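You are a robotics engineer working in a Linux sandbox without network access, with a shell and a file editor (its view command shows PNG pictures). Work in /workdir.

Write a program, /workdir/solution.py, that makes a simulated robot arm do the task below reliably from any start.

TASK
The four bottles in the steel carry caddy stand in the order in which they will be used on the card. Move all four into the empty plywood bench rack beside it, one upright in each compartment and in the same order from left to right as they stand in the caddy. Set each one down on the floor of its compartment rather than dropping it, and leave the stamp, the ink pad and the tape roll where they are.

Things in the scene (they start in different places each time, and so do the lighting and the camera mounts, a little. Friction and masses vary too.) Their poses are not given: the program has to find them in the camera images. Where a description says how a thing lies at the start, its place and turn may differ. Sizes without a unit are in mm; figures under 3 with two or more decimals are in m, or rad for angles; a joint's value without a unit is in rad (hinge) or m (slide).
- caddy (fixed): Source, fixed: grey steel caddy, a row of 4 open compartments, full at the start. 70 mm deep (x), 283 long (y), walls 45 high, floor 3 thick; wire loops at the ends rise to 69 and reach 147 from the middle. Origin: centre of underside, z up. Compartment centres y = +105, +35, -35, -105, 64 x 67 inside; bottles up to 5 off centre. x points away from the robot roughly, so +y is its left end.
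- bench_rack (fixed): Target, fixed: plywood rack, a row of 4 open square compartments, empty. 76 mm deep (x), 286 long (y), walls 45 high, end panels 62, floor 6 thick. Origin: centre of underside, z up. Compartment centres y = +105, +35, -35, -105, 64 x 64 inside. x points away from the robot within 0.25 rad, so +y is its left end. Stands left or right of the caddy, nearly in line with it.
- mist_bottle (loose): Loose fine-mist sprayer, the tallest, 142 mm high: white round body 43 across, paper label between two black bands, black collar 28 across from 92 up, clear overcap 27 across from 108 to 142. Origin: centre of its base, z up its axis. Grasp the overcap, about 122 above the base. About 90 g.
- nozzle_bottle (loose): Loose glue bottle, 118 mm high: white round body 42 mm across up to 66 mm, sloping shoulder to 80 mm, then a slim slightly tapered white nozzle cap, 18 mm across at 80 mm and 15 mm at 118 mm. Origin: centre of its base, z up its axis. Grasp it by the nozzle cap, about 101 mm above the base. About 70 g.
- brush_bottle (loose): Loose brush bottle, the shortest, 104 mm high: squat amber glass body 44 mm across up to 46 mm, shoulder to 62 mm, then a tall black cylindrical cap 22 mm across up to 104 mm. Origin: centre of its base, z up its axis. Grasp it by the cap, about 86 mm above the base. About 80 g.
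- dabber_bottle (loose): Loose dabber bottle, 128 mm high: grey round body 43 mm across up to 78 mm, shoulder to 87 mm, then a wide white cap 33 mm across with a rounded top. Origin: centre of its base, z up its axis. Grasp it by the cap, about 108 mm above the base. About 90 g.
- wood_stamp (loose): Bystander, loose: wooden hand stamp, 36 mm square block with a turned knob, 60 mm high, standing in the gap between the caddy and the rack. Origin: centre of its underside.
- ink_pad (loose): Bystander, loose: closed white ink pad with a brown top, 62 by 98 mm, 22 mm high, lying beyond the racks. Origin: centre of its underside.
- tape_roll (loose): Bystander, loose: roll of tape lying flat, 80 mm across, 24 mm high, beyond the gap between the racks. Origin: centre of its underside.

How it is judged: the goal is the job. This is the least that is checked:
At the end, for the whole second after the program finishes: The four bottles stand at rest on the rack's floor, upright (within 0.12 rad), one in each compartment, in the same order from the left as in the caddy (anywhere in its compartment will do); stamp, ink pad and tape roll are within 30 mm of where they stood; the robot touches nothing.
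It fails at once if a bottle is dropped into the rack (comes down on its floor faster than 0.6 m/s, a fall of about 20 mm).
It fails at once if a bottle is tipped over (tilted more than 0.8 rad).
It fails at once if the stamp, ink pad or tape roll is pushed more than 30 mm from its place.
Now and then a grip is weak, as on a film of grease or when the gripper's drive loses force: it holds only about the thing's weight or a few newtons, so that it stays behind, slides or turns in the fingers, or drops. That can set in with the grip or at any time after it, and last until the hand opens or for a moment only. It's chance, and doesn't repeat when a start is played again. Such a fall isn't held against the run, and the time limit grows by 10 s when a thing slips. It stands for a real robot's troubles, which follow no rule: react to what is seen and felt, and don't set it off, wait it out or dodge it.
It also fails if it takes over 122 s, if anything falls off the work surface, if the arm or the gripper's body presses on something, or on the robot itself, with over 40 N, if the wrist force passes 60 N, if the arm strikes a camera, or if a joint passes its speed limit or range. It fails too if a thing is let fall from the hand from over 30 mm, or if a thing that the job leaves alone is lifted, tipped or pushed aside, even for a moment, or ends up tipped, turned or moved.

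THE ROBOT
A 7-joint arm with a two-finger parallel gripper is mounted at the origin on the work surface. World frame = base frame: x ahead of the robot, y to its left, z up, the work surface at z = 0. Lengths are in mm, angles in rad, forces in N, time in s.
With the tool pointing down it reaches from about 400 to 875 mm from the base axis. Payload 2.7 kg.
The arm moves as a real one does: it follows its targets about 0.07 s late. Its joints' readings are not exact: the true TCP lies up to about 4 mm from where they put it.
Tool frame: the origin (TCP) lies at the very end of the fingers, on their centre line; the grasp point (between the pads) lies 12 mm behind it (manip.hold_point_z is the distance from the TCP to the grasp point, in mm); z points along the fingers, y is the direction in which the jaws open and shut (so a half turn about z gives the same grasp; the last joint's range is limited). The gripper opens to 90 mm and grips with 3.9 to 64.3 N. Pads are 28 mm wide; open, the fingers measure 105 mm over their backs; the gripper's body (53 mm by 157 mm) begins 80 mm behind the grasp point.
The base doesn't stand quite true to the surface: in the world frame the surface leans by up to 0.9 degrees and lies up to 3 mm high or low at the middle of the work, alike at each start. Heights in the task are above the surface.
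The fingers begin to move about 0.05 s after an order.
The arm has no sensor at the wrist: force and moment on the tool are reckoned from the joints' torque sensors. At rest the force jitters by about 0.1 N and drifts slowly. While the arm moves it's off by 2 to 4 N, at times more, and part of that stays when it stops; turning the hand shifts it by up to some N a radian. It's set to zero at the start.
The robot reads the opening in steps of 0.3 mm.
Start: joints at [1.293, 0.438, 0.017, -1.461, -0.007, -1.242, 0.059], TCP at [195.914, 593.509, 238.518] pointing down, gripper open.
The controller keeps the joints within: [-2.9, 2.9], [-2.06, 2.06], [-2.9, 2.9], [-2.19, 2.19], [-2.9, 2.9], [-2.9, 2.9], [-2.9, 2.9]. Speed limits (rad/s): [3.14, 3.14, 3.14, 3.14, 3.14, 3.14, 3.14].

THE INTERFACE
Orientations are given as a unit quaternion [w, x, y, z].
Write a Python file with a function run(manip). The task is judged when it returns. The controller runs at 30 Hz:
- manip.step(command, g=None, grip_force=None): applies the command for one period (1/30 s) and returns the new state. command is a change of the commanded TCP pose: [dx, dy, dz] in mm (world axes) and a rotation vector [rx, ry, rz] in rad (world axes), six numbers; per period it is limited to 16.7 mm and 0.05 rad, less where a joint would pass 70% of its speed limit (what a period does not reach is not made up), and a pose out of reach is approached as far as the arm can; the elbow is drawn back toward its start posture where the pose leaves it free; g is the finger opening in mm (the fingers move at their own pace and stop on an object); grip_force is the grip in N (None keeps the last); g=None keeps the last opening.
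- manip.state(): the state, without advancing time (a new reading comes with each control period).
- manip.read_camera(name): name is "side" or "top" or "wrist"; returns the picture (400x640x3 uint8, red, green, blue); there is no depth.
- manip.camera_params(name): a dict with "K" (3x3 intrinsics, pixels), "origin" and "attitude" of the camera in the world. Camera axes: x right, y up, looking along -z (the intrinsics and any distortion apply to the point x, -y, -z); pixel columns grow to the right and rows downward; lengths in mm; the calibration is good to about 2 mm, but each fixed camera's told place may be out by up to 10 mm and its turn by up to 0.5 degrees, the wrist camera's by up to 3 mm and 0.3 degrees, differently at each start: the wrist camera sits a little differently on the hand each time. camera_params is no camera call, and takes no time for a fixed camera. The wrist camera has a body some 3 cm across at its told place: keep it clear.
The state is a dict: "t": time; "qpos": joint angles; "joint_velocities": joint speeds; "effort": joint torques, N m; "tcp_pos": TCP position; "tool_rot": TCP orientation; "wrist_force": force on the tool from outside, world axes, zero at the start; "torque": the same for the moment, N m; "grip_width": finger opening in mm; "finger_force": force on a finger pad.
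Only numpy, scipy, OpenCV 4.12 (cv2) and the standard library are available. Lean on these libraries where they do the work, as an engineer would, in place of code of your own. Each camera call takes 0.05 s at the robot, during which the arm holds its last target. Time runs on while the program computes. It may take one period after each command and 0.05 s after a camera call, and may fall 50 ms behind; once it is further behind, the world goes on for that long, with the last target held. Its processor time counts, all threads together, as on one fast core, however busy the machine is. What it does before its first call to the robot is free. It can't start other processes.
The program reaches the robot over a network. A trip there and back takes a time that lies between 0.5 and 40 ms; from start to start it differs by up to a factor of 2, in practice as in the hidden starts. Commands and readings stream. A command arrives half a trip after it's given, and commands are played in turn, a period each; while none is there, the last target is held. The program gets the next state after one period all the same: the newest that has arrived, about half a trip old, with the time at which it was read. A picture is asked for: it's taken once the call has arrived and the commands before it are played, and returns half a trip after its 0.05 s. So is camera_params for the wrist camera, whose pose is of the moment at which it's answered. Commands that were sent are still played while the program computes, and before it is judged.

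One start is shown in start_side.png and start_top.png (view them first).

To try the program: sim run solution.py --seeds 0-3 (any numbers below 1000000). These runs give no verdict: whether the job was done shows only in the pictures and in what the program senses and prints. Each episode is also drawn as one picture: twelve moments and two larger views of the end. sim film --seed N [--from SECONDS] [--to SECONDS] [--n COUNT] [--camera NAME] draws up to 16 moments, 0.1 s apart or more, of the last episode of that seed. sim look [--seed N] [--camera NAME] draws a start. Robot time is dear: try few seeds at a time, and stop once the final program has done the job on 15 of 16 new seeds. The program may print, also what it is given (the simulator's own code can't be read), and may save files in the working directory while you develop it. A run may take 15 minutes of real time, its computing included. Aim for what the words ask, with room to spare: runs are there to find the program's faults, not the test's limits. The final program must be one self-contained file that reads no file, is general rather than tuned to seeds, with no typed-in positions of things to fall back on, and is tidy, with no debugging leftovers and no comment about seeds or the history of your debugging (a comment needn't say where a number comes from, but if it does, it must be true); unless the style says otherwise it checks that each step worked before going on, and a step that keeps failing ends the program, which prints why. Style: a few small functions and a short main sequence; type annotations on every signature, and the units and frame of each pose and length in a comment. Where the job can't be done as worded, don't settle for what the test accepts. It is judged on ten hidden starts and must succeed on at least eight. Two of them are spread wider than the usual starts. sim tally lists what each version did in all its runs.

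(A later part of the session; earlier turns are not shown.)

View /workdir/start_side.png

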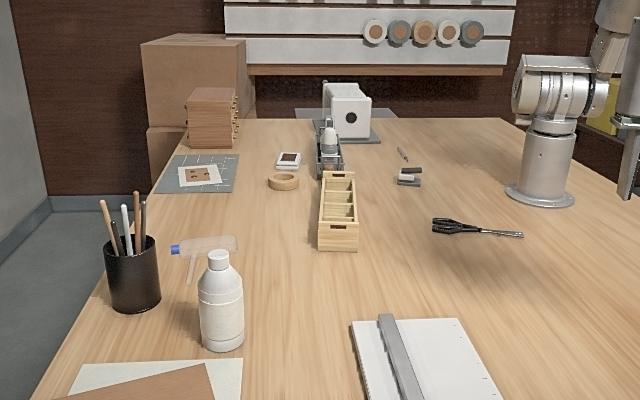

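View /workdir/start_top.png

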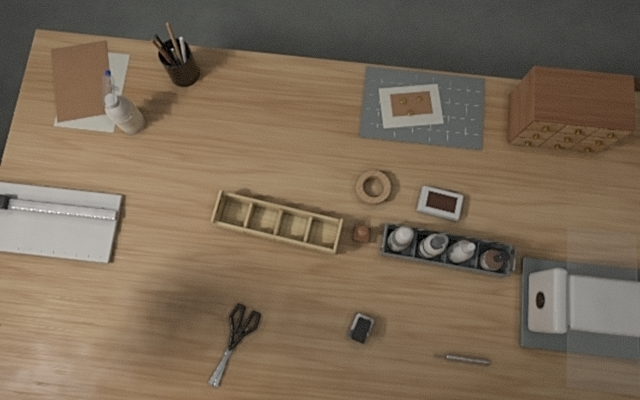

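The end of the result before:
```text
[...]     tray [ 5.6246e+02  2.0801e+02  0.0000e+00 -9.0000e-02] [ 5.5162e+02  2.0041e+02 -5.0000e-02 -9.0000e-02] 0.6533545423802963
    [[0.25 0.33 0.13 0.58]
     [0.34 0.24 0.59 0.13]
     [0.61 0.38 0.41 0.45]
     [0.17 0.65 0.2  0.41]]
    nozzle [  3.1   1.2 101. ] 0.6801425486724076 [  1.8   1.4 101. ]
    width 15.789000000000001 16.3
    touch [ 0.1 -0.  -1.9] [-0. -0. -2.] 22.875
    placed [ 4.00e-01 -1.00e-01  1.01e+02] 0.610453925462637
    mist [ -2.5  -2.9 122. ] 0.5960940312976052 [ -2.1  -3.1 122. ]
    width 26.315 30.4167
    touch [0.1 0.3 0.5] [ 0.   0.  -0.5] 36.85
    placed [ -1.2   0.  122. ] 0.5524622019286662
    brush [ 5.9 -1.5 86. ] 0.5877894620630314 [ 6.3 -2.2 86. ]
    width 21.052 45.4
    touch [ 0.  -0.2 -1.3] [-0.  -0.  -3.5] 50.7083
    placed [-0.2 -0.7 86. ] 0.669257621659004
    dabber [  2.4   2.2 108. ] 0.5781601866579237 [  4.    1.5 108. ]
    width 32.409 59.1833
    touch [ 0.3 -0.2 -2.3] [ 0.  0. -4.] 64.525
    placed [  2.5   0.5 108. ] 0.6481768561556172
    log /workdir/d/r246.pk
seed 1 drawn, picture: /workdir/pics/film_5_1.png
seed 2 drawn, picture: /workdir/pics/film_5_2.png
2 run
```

```bash
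cd /workdir; cat > v.py <<'E'
import pickle,sys,cv2,numpy as np
S,I=pickle.load(open(f'd/r{sys.argv[1]}.pk','rb'))
a,b=(int(sys.argv[2]),int(sys.argv[3])) if len(sys.argv)>2 else (8,99)
T=[]
for k,(n,im,p,s) in enumerate(I):
    if a<=k<b:
        im=im[60:380,170:490,::-1].copy() if len(sys.argv)<5 else im[...,::-1].copy(); cv2.putText(im,f"{k} {s['t']:.1f}",(3,14),0,.5,(0,0,255)); T.append(im)
c=6 if len(sys.argv)<5 else 3
while len(T)%c: T.append(T[0]*0)
cv2.imwrite('m.png',np.vstack([np.hstack(T[i:i+c]) for i in range(0,len(T),c)]))
E
cat > s.py <<'E'
import pickle,sys,numpy as np
np.set_printoptions(suppress=True,precision=1,linewidth=200)
S,I=pickle.load(open(f'd/r{sys.argv[1]}.pk','rb'))
for s in [s for s in S if float(sys.argv[2])<=s['t']<=float(sys.argv[3])][::int(sys.argv[4])]: print('%.2f'%s['t'],s['tcp_pos'],s['c'][:3]+S[0]['tcp_pos'],s['wrist_force'],np.round(s['torque']*100),'w %.1f f %.1f g %.0f'%(s['grip_width'],s['finger_force'],s['g']))
E
python3 v.py 914; python3 s.py 914 36.5 45 3;python3 s.py 246 21.5 23.6 1
```

View /workdir/m.png

```text
36.52 [ 556.  -117.6  171.4] [ 562.5 -117.6  170. ] [-4.2 -0.2 -0.5] [-1. 14. -7.] w 66.8 f 0.0 g 55
36.62 [ 563.9 -117.   171.1] [ 564.5 -117.5  169.4] [-3.   0.1 -0.3] [ 1.  6. -5.] w 57.1 f 0.0 g 55
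36.72 [ 565.5 -116.8  169.7] [ 564.5 -117.5  161.8] [-3.2 -0.2  0.6] [-1.  2. -6.] w 55.1 f 0.0 g 55
36.82 [ 567.7 -117.5  164.2] [ 564.5 -117.5  150.3] [-2.2 -0.1  1.7] [-3. -5. -4.] w 55.1 f 0.0 g 55
36.92 [ 566.6 -117.5  151.7] [ 564.5 -117.5  140.8] [-2.3 -1.   1.4] [ -6.  -8. -11.] w 55.1 f 0.0 g 55
37.02 [ 564.6 -117.2  141.2] [ 564.5 -117.5  138.5] [-1.8 -0.6  0.8] [-5. -9. -6.] w 55.1 f 0.0 g 55
37.12 [ 564.2 -116.9  138.6] [ 564.5 -117.5  138.5] [-2.2 -0.4  1.8] [ -4. -10.  -7.] w 55.1 f 0.0 g 55
37.22 [ 564.7 -117.1  138.5] [ 564.5 -117.5  138.5] [-2.2 -0.5  1.3] [-5. -7. -7.] w 55.1 f 0.0 g 55
37.32 [ 565.  -117.2  138.4] [ 564.5 -117.5  136.4] [-2.2 -0.3  1.8] [-3. -7. -6.] w 55.1 f 0.0 g 55
37.42 [ 565.4 -117.2  136.6] [ 564.5 -117.6  127.9] [-2.2  0.   2.1] [-2. -5. -3.] w 55.1 f 0.0 g 55
37.52 [ 565.5 -117.4  129. ] [ 564.5 -117.7  118.5] [-1.8  0.1  2.1] [ -3. -11.  -2.] w 55.1 f 0.0 g 55
37.62 [ 564.5 -117.3  119.1] [ 564.5 -117.7  114. ] [-2.   0.2  0.6] [-3. -5. -2.] w 55.1 f 0.0 g 55
37.72 [ 563.8 -117.1  114.3] [ 564.5 -117.7  114. ] [-2.   0.2  0.4] [-3. -4. -2.] w 55.1 f 0.0 g 55
37.82 [ 564.1 -117.3  114.1] [ 564.5 -117.7  114. ] [-2.3  0.2  0.7] [-1. -2. -1.] w 55.1 f 0.0 g 0
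37.92 [ 564.3 -117.3  114. ] [ 564.5 -117.7  114. ] [-2.3  0.4  0.9] [-0. -1. -0.] w 47.6 f 0.0 g 0
38.02 [ 564.4 -117.3  114. ] [ 564.5 -117.7  114. ] [-2.2  0.3  0.9] [-0. -1.  0.] w 36.0 f 0.0 g 0
38.12 [ 564.5 -117.4  113.9] [ 564.5 -117.7  114. ] [-2.6  0.2  1.4] [-3.  3. -0.] w 26.3 f 30.0 g 0
38.22 [ 564.6 -117.4  113.9] [ 564.5 -117.7  114. ] [-2.6  0.5  2.3] [5. 6. 2.] w 26.3 f 30.0 g 0
38.41 [ 564.8 -117.5  113.8] [ 564.5 -117.7  114.6] [-2.9  0.5  5.5] [11. 20. -1.] w 26.3 f 30.0 g 0
38.51 [ 565.  -117.4  114.3] [ 564.5 -117.7  123.1] [-2.2  0.2 -1.2] [-0.  3. -1.] w 26.3 f 30.0 g 0
38.61 [ 560.8 -116.7  120.7] [ 564.5 -117.7  138.6] [-2.   0.7 -3.4] [ 5. 21.  2.] w 26.3 f 30.0 g 0
38.71 [ 560.7 -116.7  137.3] [ 564.5 -117.7  157.1] [-2.3  0.9 -1.9] [ 2. 10.  4.] w 26.3 f 30.0 g 0
38.81 [ 561.8 -117.   157. ] [ 564.5 -117.7  175.1] [-2.   0.9 -1.7] [ 3. 14.  6.] w 26.3 f 30.0 g 0
38.91 [ 562.4 -117.   175.1] [ 564.5 -117.7  188.6] [-2.   0.4 -1.4] [ 1. 15. -1.] w 26.3 f 30.0 g 0
39.01 [ 563.  -117.1  188.4] [ 564.5 -117.7  194. ] [-2.3  0.2 -1.1] [ 2. 17. -2.] w 26.3 f 30.0 g 0
39.11 [ 564.1 -117.3  194. ] [ 564.5 -117.7  194. ] [-2.1  0.7 -0.9] [ 2. 12.  4.] w 26.3 f 30.0 g 0
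39.30 [ 563.8 -117.1  194.2] [ 564.1 -114.7  194. ] [-2.2  0.7 -1.4] [ 1. 13.  3.] w 26.3 f 30.0 g 0
39.40 [ 564.2 -116.   194.8] [ 562.8 -106.2  194.1] [-2.7 -0.7 -1.6] [-8. 13. -3.] w 26.3 f 30.0 g 0
39.50 [ 564.3 -108.   196.8] [560.9 -92.7 194.2] [-2.4 -1.3 -0.4] [-9.  3. -8.] w 26.3 f 30.0 g 0
39.60 [561.1 -92.4 196.5] [558.3 -75.  194.4] [-1.7 -1.2 -0.7] [-8.  2. -7.] w 26.3 f 30.0 g 0
39.70 [558.1 -73.  196.3] [555.2 -53.6 194.6] [-2.5 -1.  -0.5] [ -7.   4. -11.] w 26.3 f 30.0 g 0
39.80 [555.1 -50.9 196.7] [551.7 -29.3 194.9] [-2.3 -0.6 -1.4] [-3. 12. -7.] w 26.3 f 30.0 g 0
39.90 [551.6 -26.1 197. ] [547.9  -2.8 195.1] [-3.6 -1.1 -0.7] [ -4.   8. -11.] w 26.3 f 30.0 g 0
40.00 [547.7   0.8 197.3] [543.8  25.4 195.4] [-2.3 -0.9 -1.3] [ -5.  10. -10.] w 26.3 f 30.0 g 0
40.10 [543.6  29.3 197.7] [539.6  54.6 195.7] [-1.9 -1.7 -0.6] [ -6.   3. -15.] w 26.3 f 30.0 g 0
40.20 [539.3  58.6 198. ] [535.3  84.1 196. ] [-2.7 -0.8 -0.2] [ -5.   2. -13.] w 26.3 f 30.0 g 0
40.30 [535.1  88.2 198.3] [531.1 113.3 196.3] [-2.7 -1.  -1.5] [ -2.  13. -12.] w 26.3 f 30.0 g 0
40.40 [530.5 117.3 198.3] [527.  141.5 196.6] [-2.3 -0.2 -0.2] [-0.  2. -6.] w 26.3 f 30.0 g 0
40.50 [524.7 144.8 198.2] [523.2 168.1 196.9] [-2.4 -0.8 -1. ] [ -3.   8. -10.] w 26.3 f 30.0 g 0
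40.60 [521.2 171.2 200.1] [519.7 192.4 197.1] [-1.3 -0.2 -0.4] [ 0. -1. -7.] w 26.3 f 30.0 g 0
40.70 [517.9 195.2 201.3] [516.6 213.7 197.3] [-2.  -0.7 -0.7] [ -1.   6. -11.] w 26.3 f 30.0 g 0
40.80 [514.9 216.2 201.6] [514.  231.5 197.5] [-1.9  0.1 -1.4] [ 3. 11. -4.] w 26.3 f 30.0 g 0
40.90 [512.4 233.4 201.8] [512.1 244.9 197.6] [-1.2  0.  -0.5] [ 3.  3. -6.] w 26.3 f 30.0 g 0
41.00 [510.9 246.5 201.4] [510.8 253.5 197.7] [-1.6 -0.5 -0.6] [  1.   6. -11.] w 26.3 f 30.0 g 0
41.10 [510.3 254.7 200.5] [510.4 256.5 197.8] [-1.8 -0.4 -0.4] [  2.   2. -10.] w 26.3 f 30.0 g 0
41.20 [509.8 258.2 199.1] [510.4 256.5 193.2] [-1.3 -0.7  0.6] [ -1.  -5. -12.] w 26.3 f 30.0 g 0
41.30 [510.5 260.5 195.4] [510.4 256.5 183.6] [-2.2  0.5  1.7] [ 1. -6. -3.] w 26.3 f 30.0 g 0
41.40 [512.1 260.9 185.9] [510.4 256.5 174.9] [-2.9  0.8  1.2] [ 1. -9.  0.] w 26.3 f 30.0 g 0
41.50 [511.  258.1 176. ] [510.4 256.5 172.8] [-2.9  1.1  0.4] [-1. -9.  6.] w 26.3 f 30.0 g 0
41.60 [510.8 256.5 173.2] [510.4 256.5 172.8] [-2.8  1.5  0.5] [ 0. -5.  8.] w 26.3 f 30.0 g 0
41.70 [510.8 256.5 173.3] [510.4 256.5 172.8] [-3.   1.5  1. ] [ 2. -5.  7.] w 26.3 f 30.0 g 0
41.88 [510.5 256.6 173.3] [510.4 256.5 171.1] [-2.9  1.1  0.9] [-0. -5.  6.] w 26.3 f 30.0 g 0
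41.98 [511.7 257.5 172.2] [510.4 256.6 163.7] [-2.7  1.2  1.8] [-0. -8.  5.] w 26.3 f 30.0 g 0
42.08 [511.8 257.6 164.5] [510.4 256.6 152.9] [-2.5  0.9  1.7] [ -1. -10.   3.] w 26.3 f 30.0 g 0
42.18 [511.  257.2 152.6] [510.4 256.7 141.7] [-2.7  0.4  1.4] [ -3. -11.  -1.] w 26.3 f 30.0 g 0
42.28 [510.4 257.  140.7] [510.4 256.8 132.8] [-2.7  0.3  0.8] [-3. -8. -2.] w 26.3 f 30.0 g 0
42.38 [510.1 256.9 132. ] [510.4 256.8 129.2] [-2.3  1.   0.5] [-1. -8.  4.] w 26.3 f 30.0 g 0
42.48 [510.  256.8 129.1] [510.4 256.8 129.2] [-2.8  0.9  0.5] [-1. -6.  3.] w 26.3 f 30.0 g 0
42.58 [510.  256.8 129.1] [510.4 256.8 129.2] [-2.6  0.8  0.8] [-1. -4.  3.] w 26.3 f 30.0 g 0
42.68 [510.  256.8 129.2] [510.4 256.8 127.7] [-3.   0.7  0.3] [-2.  1.  3.] w 26.3 f 30.0 g 0
42.78 [510.7 257.2 128.9] [510.4 256.8 126.2] [-3.2 -0.1 -0.1] [-2.  2. -4.] w 26.3 f 30.0 g 0
42.88 [511.2 257.5 127.6] [510.4 256.8 124.7] [-3.6  0.1 -0.2] [-2.  5. -5.] w 26.3 f 30.0 g 0
42.98 [511.4 257.6 126.1] [510.4 256.8 123.2] [-3.3  0.5  0.1] [-1. -0. -2.] w 26.3 f 30.0 g 0
43.08 [510.9 257.4 124.2] [510.4 256.8 121.7] [-3.3  0.4  0.2] [-2.  1. -3.] w 26.3 f 30.0 g 0
43.18 [510.8 257.2 122.5] [510.4 256.8 120.2] [-3.   0.9  0.5] [-1. -2.  1.] w 26.3 f 30.0 g 0
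43.28 [510.7 257.2 120.9] [510.4 256.8 118.7] [-3.5  0.9  0.4] [-0. -0.  1.] w 26.3 f 30.0 g 0
43.38 [510.7 257.2 119.4] [510.4 256.8 117.2] [-3.2  0.7  0.3] [-1. -1.  1.] w 26.3 f 30.0 g 0
43.48 [510.9 257.1 118.3] [510.4 256.8 115.7] [-3.6 -0.2 11.2] [-12.  21.   3.] w 26.3 f 30.0 g 0
43.58 [511.3 257.1 118.3] [510.4 256.8 115.7] [-4.5  0.3 11.5] [-3. 44.  2.] w 26.3 f 30.0 g 0
43.68 [511.2 257.1 118.3] [510.4 256.8 115.7] [-4.4  0.1 10.3] [-6. 41.  2.] w 26.3 f 30.0 g 0
43.88 [511.1 257.2 118.1] [510.4 256.8 115.7] [-3.4  0.1  0.4] [-2.  9. -1.] w 27.7 f 0.0 g 51
43.98 [510.9 257.4 117.1] [510.4 256.8 115.7] [-2.9  0.3  0.8] [-1.  1. -3.] w 37.4 f 0.0 g 51
44.08 [510.7 257.3 116.5] [510.4 256.8 115.7] [-2.8  0.4  0.8] [-1.  0. -1.] w 48.2 f 0.0 g 51
44.17 [510.6 257.2 116.4] [510.4 256.8 115.7] [-2.7  0.5  0.8] [-1.  0. -2.] w 50.7 f 0.0 g 51
44.27 [510.5 257.1 116.4] [510.4 256.8 115.7] [-2.6  0.5  0.7] [-0.  1. -1.] w 51.0 f 0.0 g 51
44.38 [510.4 257.1 116.3] [510.4 256.8 115.7] [-2.6  0.5  0.7] [-0.  1. -0.] w 51.0 f 0.0 g 51
44.48 [510.3 257.  116.3] [510.4 256.8 118.1] [-2.6  0.6  0.7] [-1.  1. -0.] w 51.0 f 0.0 g 51
44.58 [509.3 256.4 116.4] [510.4 256.8 128.5] [-2.   0.7 -1.1] [3. 5. 2.] w 51.0 f 0.0 g 51
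44.67 [506.6 254.9 124. ] [510.4 256.8 143.2] [-2.3  0.2 -3.5] [ 3. 27. -1.] w 51.0 f 0.0 g 51
44.77 [508.5 255.9 140.9] [510.4 256.8 158. ] [-2.8  0.2 -2.4] [ 5. 27. -4.] w 51.0 f 0.0 g 51
44.88 [509.5 256.4 156.7] [510.4 256.8 168.4] [-2.5 -0.7 -0.9] [-0. 17. -9.] w 51.0 f 0.0 g 51
44.98 [510.4 256.9 167.8] [510.4 256.8 170.7] [-2.2 -0.6 -0.3] [ 1. 15. -8.] w 51.0 f 0.0 g 90
21.51 [ 490.2 -283.4  131.3] [ 490.  -283.6  120.7] [-1.1 -0.7  0.2] [-4. -2. -6.] w 15.8 f 30.0 g 0
21.54 [ 490.  -283.4  127.3] [ 490.  -283.6  117.1] [-1.  -0.6  0.1] [-5. -1. -7.] w 15.8 f 30.0 g 0
21.57 [ 489.9 -283.4  123.3] [ 490.  -283.6  113.8] [-1.1 -1.  -0.1] [-4. -1. -6.] w 15.8 f 30.0 g 0
21.61 [ 489.7 -283.4  119.5] [ 490.  -283.6  110.8] [-1.  -1.2 -0.1] [-4. -0. -3.] w 15.8 f 30.0 g 0
21.64 [ 489.6 -283.4  115.9] [ 490.  -283.6  108.3] [-0.9 -1.5  0.1] [-4. -1. -4.] w 15.8 f 30.0 g 0
21.68 [ 489.5 -283.4  112.6] [ 490.  -283.6  106.4] [-0.7 -1.   0.2] [-9.  1. -3.] w 15.8 f 30.0 g 0
21.71 [ 489.4 -283.3  109.8] [ 490.  -283.6  105.2] [-0.8 -1.   0.1] [-9.  0. -5.] w 15.8 f 30.0 g 0
21.74 [ 489.3 -283.3  107.5] [ 490.  -283.6  104.8] [-1.  -1.  -0.1] [-9. -1. -5.] w 15.8 f 30.0 g 0
21.77 [ 489.2 -283.2  105.8] [ 490.  -283.6  104.8] [-1.1 -1.1 -0.1] [-7. -1. -5.] w 15.8 f 30.0 g 0
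21.81 [ 489.2 -283.2  104.9] [ 490.  -283.6  104.8] [-1.  -1.1 -0.2] [-7. -0. -4.] w 15.8 f 30.0 g 0
21.84 [ 489.3 -283.2  104.6] [ 490.  -283.6  104.8] [-0.9 -1.4 -0. ] [-5.  1. -4.] w 15.8 f 30.0 g 0
21.88 [ 489.5 -283.2  104.6] [ 490.  -283.6  104.8] [-0.6 -1.6  0.7] [-5. -4. -5.] w 15.8 f 30.0 g 0
21.91 [ 489.6 -283.2  104.6] [ 490.  -283.6  104.8] [-1.1 -1.5 -0.1] [-3. -0. -4.] w 15.8 f 30.0 g 0
21.94 [ 489.7 -283.1  104.6] [ 490.  -283.6  104.8] [-0.9 -1.6  0.4] [-3. -2. -4.] w 15.8 f 30.0 g 0
21.98 [ 489.7 -283.1  104.5] [ 490.  -283.6  104.3] [-1.  -1.6  0.3] [-2. -0. -3.] w 15.8 f 30.0 g 0
22.01 [ 489.8 -283.   104.5] [ 490.  -283.6  103.8] [-0.9 -1.8  0.2] [-2. -1. -4.] w 15.8 f 30.0 g 0
22.04 [ 490.  -283.   104.5] [ 490.  -283.6  103.3] [-1.5 -1.5 -0.2] [ 2.  2. -3.] w 15.8 f 30.0 g 0
22.07 [ 490.4 -283.2  104.4] [ 490.  -283.6  102.8] [-0.8 -1.8 -0.3] [ 1. -3. -4.] w 15.8 f 30.0 g 0
22.11 [ 490.7 -283.3  104.3] [ 490.  -283.6  102.3] [-0.9 -1.6  0. ] [-2. -5. -4.] w 15.8 f 30.0 g 0
22.14 [ 490.8 -283.2  104.1] [ 490.  -283.6  101.8] [-1.  -1.4 -0.1] [-2. -4. -4.] w 15.8 f 30.0 g 0
22.18 [ 490.7 -283.1  103.8] [ 490.  -283.6  101.3] [-0.9 -1.4  0.2] [-2. -2. -3.] w 15.8 f 30.0 g 0
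22.21 [ 490.6 -283.   103.6] [ 490.  -283.6  100.8] [-1.  -1.2  0.2] [-3. -1. -4.] w 15.8 f 30.0 g 0
22.24 [ 490.6 -283.   103.3] [ 490.  -283.6  100.3] [-0.8 -1.3  0.3] [-3.  1. -3.] w 15.8 f 30.0 g 0
22.27 [ 490.6 -283.1  102.9] [ 490.  -283.6   99.8] [-0.8 -1.2  0.5] [-6.  2. -2.] w 15.8 f 30.0 g 0
22.31 [ 490.5 -283.2  102.4] [ 490.  -283.6   99.3] [-0.7 -1.1  0.3] [-4. -1. -3.] w 15.8 f 30.0 g 0
22.34 [ 490.5 -283.2  101.8] [ 490.  -283.6   98.8] [-0.6 -1.3  0.3] [-5.  0. -2.] w 15.8 f 30.0 g 0
22.38 [ 490.4 -283.2  101.2] [ 490.  -283.6   98.3] [-0.6 -1.5  0.3] [-4.  1. -1.] w 15.8 f 30.0 g 0
22.41 [ 490.4 -283.2  100.6] [ 490.  -283.6   97.8] [-0.6 -1.7  0.3] [-4.  1. -1.] w 15.8 f 30.0 g 0
22.44 [ 490.3 -283.2  100. ] [ 490.  -283.6   97.3] [-0.8 -2.   0.2] [-2. -0. -2.] w 15.8 f 30.0 g 0
22.48 [ 490.3 -283.2   99.4] [ 490.  -283.6   96.8] [-0.9 -1.9  0.3] [-0. -0. -2.] w 15.8 f 30.0 g 0
22.51 [ 490.3 -283.2   98.8] [ 490.  -283.6   96.3] [-0.9 -1.9  0.2] [-1. -0. -3.] w 15.8 f 30.0 g 0
22.54 [ 490.2 -283.2   98.2] [ 490.  -283.6   95.8] [-0.8 -2.1  0.2] [-0. -1. -2.] w 15.8 f 30.0 g 0
22.57 [ 490.2 -283.2   97.6] [ 490.  -283.6   95.3] [-0.8 -2.2  0.1] [ 1. -1. -1.] w 15.8 f 30.0 g 0
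22.61 [ 490.2 -283.2   97.1] [ 490.  -283.6   94.8] [-1.  -2.2 -0.1] [ 3. -1. -3.] w 15.8 f 30.0 g 0
22.64 [ 490.2 -283.2   96.5] [ 490.  -283.6   94.3] [-0.9 -2.1  0.2] [ 1. -0. -2.] w 15.8 f 30.0 g 0
22.68 [ 490.2 -283.2   96. ] [ 490.  -283.6   93.8] [-0.9 -2.2 -0. ] [ 2. -3. -3.] w 15.8 f 30.0 g 0
22.71 [ 490.2 -283.2   95.5] [ 490.  -283.6   93.3] [-1.  -2.   0.3] [-0. -1. -2.] w 15.8 f 30.0 g 0
22.74 [ 490.2 -283.2   95. ] [ 490.  -283.6   92.8] [-1.  -2.2  0.4] [-1. -0. -3.] w 15.8 f 30.0 g 0
22.77 [ 490.2 -283.2   94.5] [ 490.  -283.6   92.3] [-0.9 -2.2  0.4] [-1. -1. -3.] w 15.8 f 30.0 g 0
22.81 [ 490.2 -283.2   94. ] [ 490.  -283.6   91.8] [-0.9 -1.9  0.4] [-3. -1. -4.] w 15.8 f 30.0 g 0
22.84 [ 490.2 -283.2   93.4] [ 490.  -283.6   91.3] [-1.  -1.9  0.4] [-2. -1. -3.] w 15.8 f 30.0 g 0
22.88 [ 490.4 -283.3   93.4] [ 490.  -283.6   90.8] [-2.2 -0.2 11.9] [29. 21. -3.] w 15.8 f 30.2 g 0
22.91 [ 490.4 -283.3   93.4] [ 490.  -283.6   90.8] [-2.7 -0.3 12.5] [28. 29. -3.] w 15.8 f 30.2 g 0
22.94 [ 490.5 -283.5   93.4] [ 490.  -283.6   90.8] [-2.5  0.2 13.5] [46. 29. -3.] w 15.8 f 30.2 g 0
22.98 [ 490.6 -283.5   93.4] [ 490.  -283.6   90.8] [-2.7  0.5 14.5] [49. 33. -5.] w 15.8 f 30.2 g 0
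23.01 [ 490.6 -283.5   93.4] [ 490.  -283.6   90.8] [-3.   0.6 14.9] [49. 36. -5.] w 15.8 f 30.3 g 0
23.04 [ 490.7 -283.6   93.4] [ 490.  -283.6   90.8] [-3.1  0.7 15.5] [52. 38. -4.] w 15.8 f 30.3 g 0
23.07 [ 490.7 -283.6   93.4] [ 490.  -283.6   90.8] [-3.2  0.7 16.1] [54. 39. -5.] w 15.8 f 30.3 g 0
23.19 [ 490.7 -283.6   93.4] [ 490.  -283.6   90.8] [-3.5  0.9 17.5] [58. 44. -5.] w 15.8 f 30.3 g 40
23.23 [ 490.7 -283.6   93.4] [ 490.  -283.6   90.8] [-3.5  1.  17.6] [59. 43. -5.] w 15.8 f 30.3 g 40
23.26 [ 490.8 -283.7   93. ] [ 490.  -283.6   90.8] [-1.9 -1.2  1. ] [ 2.  3. -6.] w 17.2 f 0.1 g 40
23.29 [ 490.9 -283.7   92.7] [ 490.  -283.6   90.8] [-1.  -1.8  2.2] [-7. -6. -7.] w 19.9 f 0.0 g 40
23.32 [ 490.6 -283.5   92.2] [ 490.  -283.6   90.8] [-1.4 -1.6  0.9] [-1. -1. -6.] w 23.3 f 0.0 g 40
23.36 [ 490.4 -283.3   91.9] [ 490.  -283.6   90.8] [-1.2 -1.4  1. ] [-3.  0. -5.] w 26.9 f 0.0 g 40
23.39 [ 490.3 -283.2   91.8] [ 490.  -283.6   90.8] [-1.2 -1.6  1.2] [-3. -2. -6.] w 30.7 f 0.0 g 40
23.43 [ 490.2 -283.1   91.6] [ 490.  -283.6   90.8] [-1.2 -1.8  1.3] [-4. -0. -5.] w 34.6 f 0.0 g 40
23.46 [ 490.2 -283.1   91.6] [ 490.  -283.6   90.8] [-1.1 -1.5  1.2] [-1. -3. -6.] w 37.7 f 0.0 g 40
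23.49 [ 490.1 -283.2   91.6] [ 490.  -283.6   90.8] [-1.2 -2.   1.4] [-3. -1. -5.] w 39.1 f 0.0 g 40
23.52 [ 490.1 -283.3   91.6] [ 490.  -283.6   90.8] [-1.3 -1.9  1.4] [-4. -2. -5.] w 39.9 f 0.0 g 40
23.56 [ 490.1 -283.4   91.6] [ 490.  -283.6   90.8] [-1.2 -1.8  1.4] [-5. -2. -6.] w 40.2 f 0.0 g 40
23.59 [ 490.1 -283.3   91.6] [ 490.  -283.6   90.8] [-1.1 -1.7  1.4] [-4. -3. -5.] w 40.4 f 0.0 g 40
```

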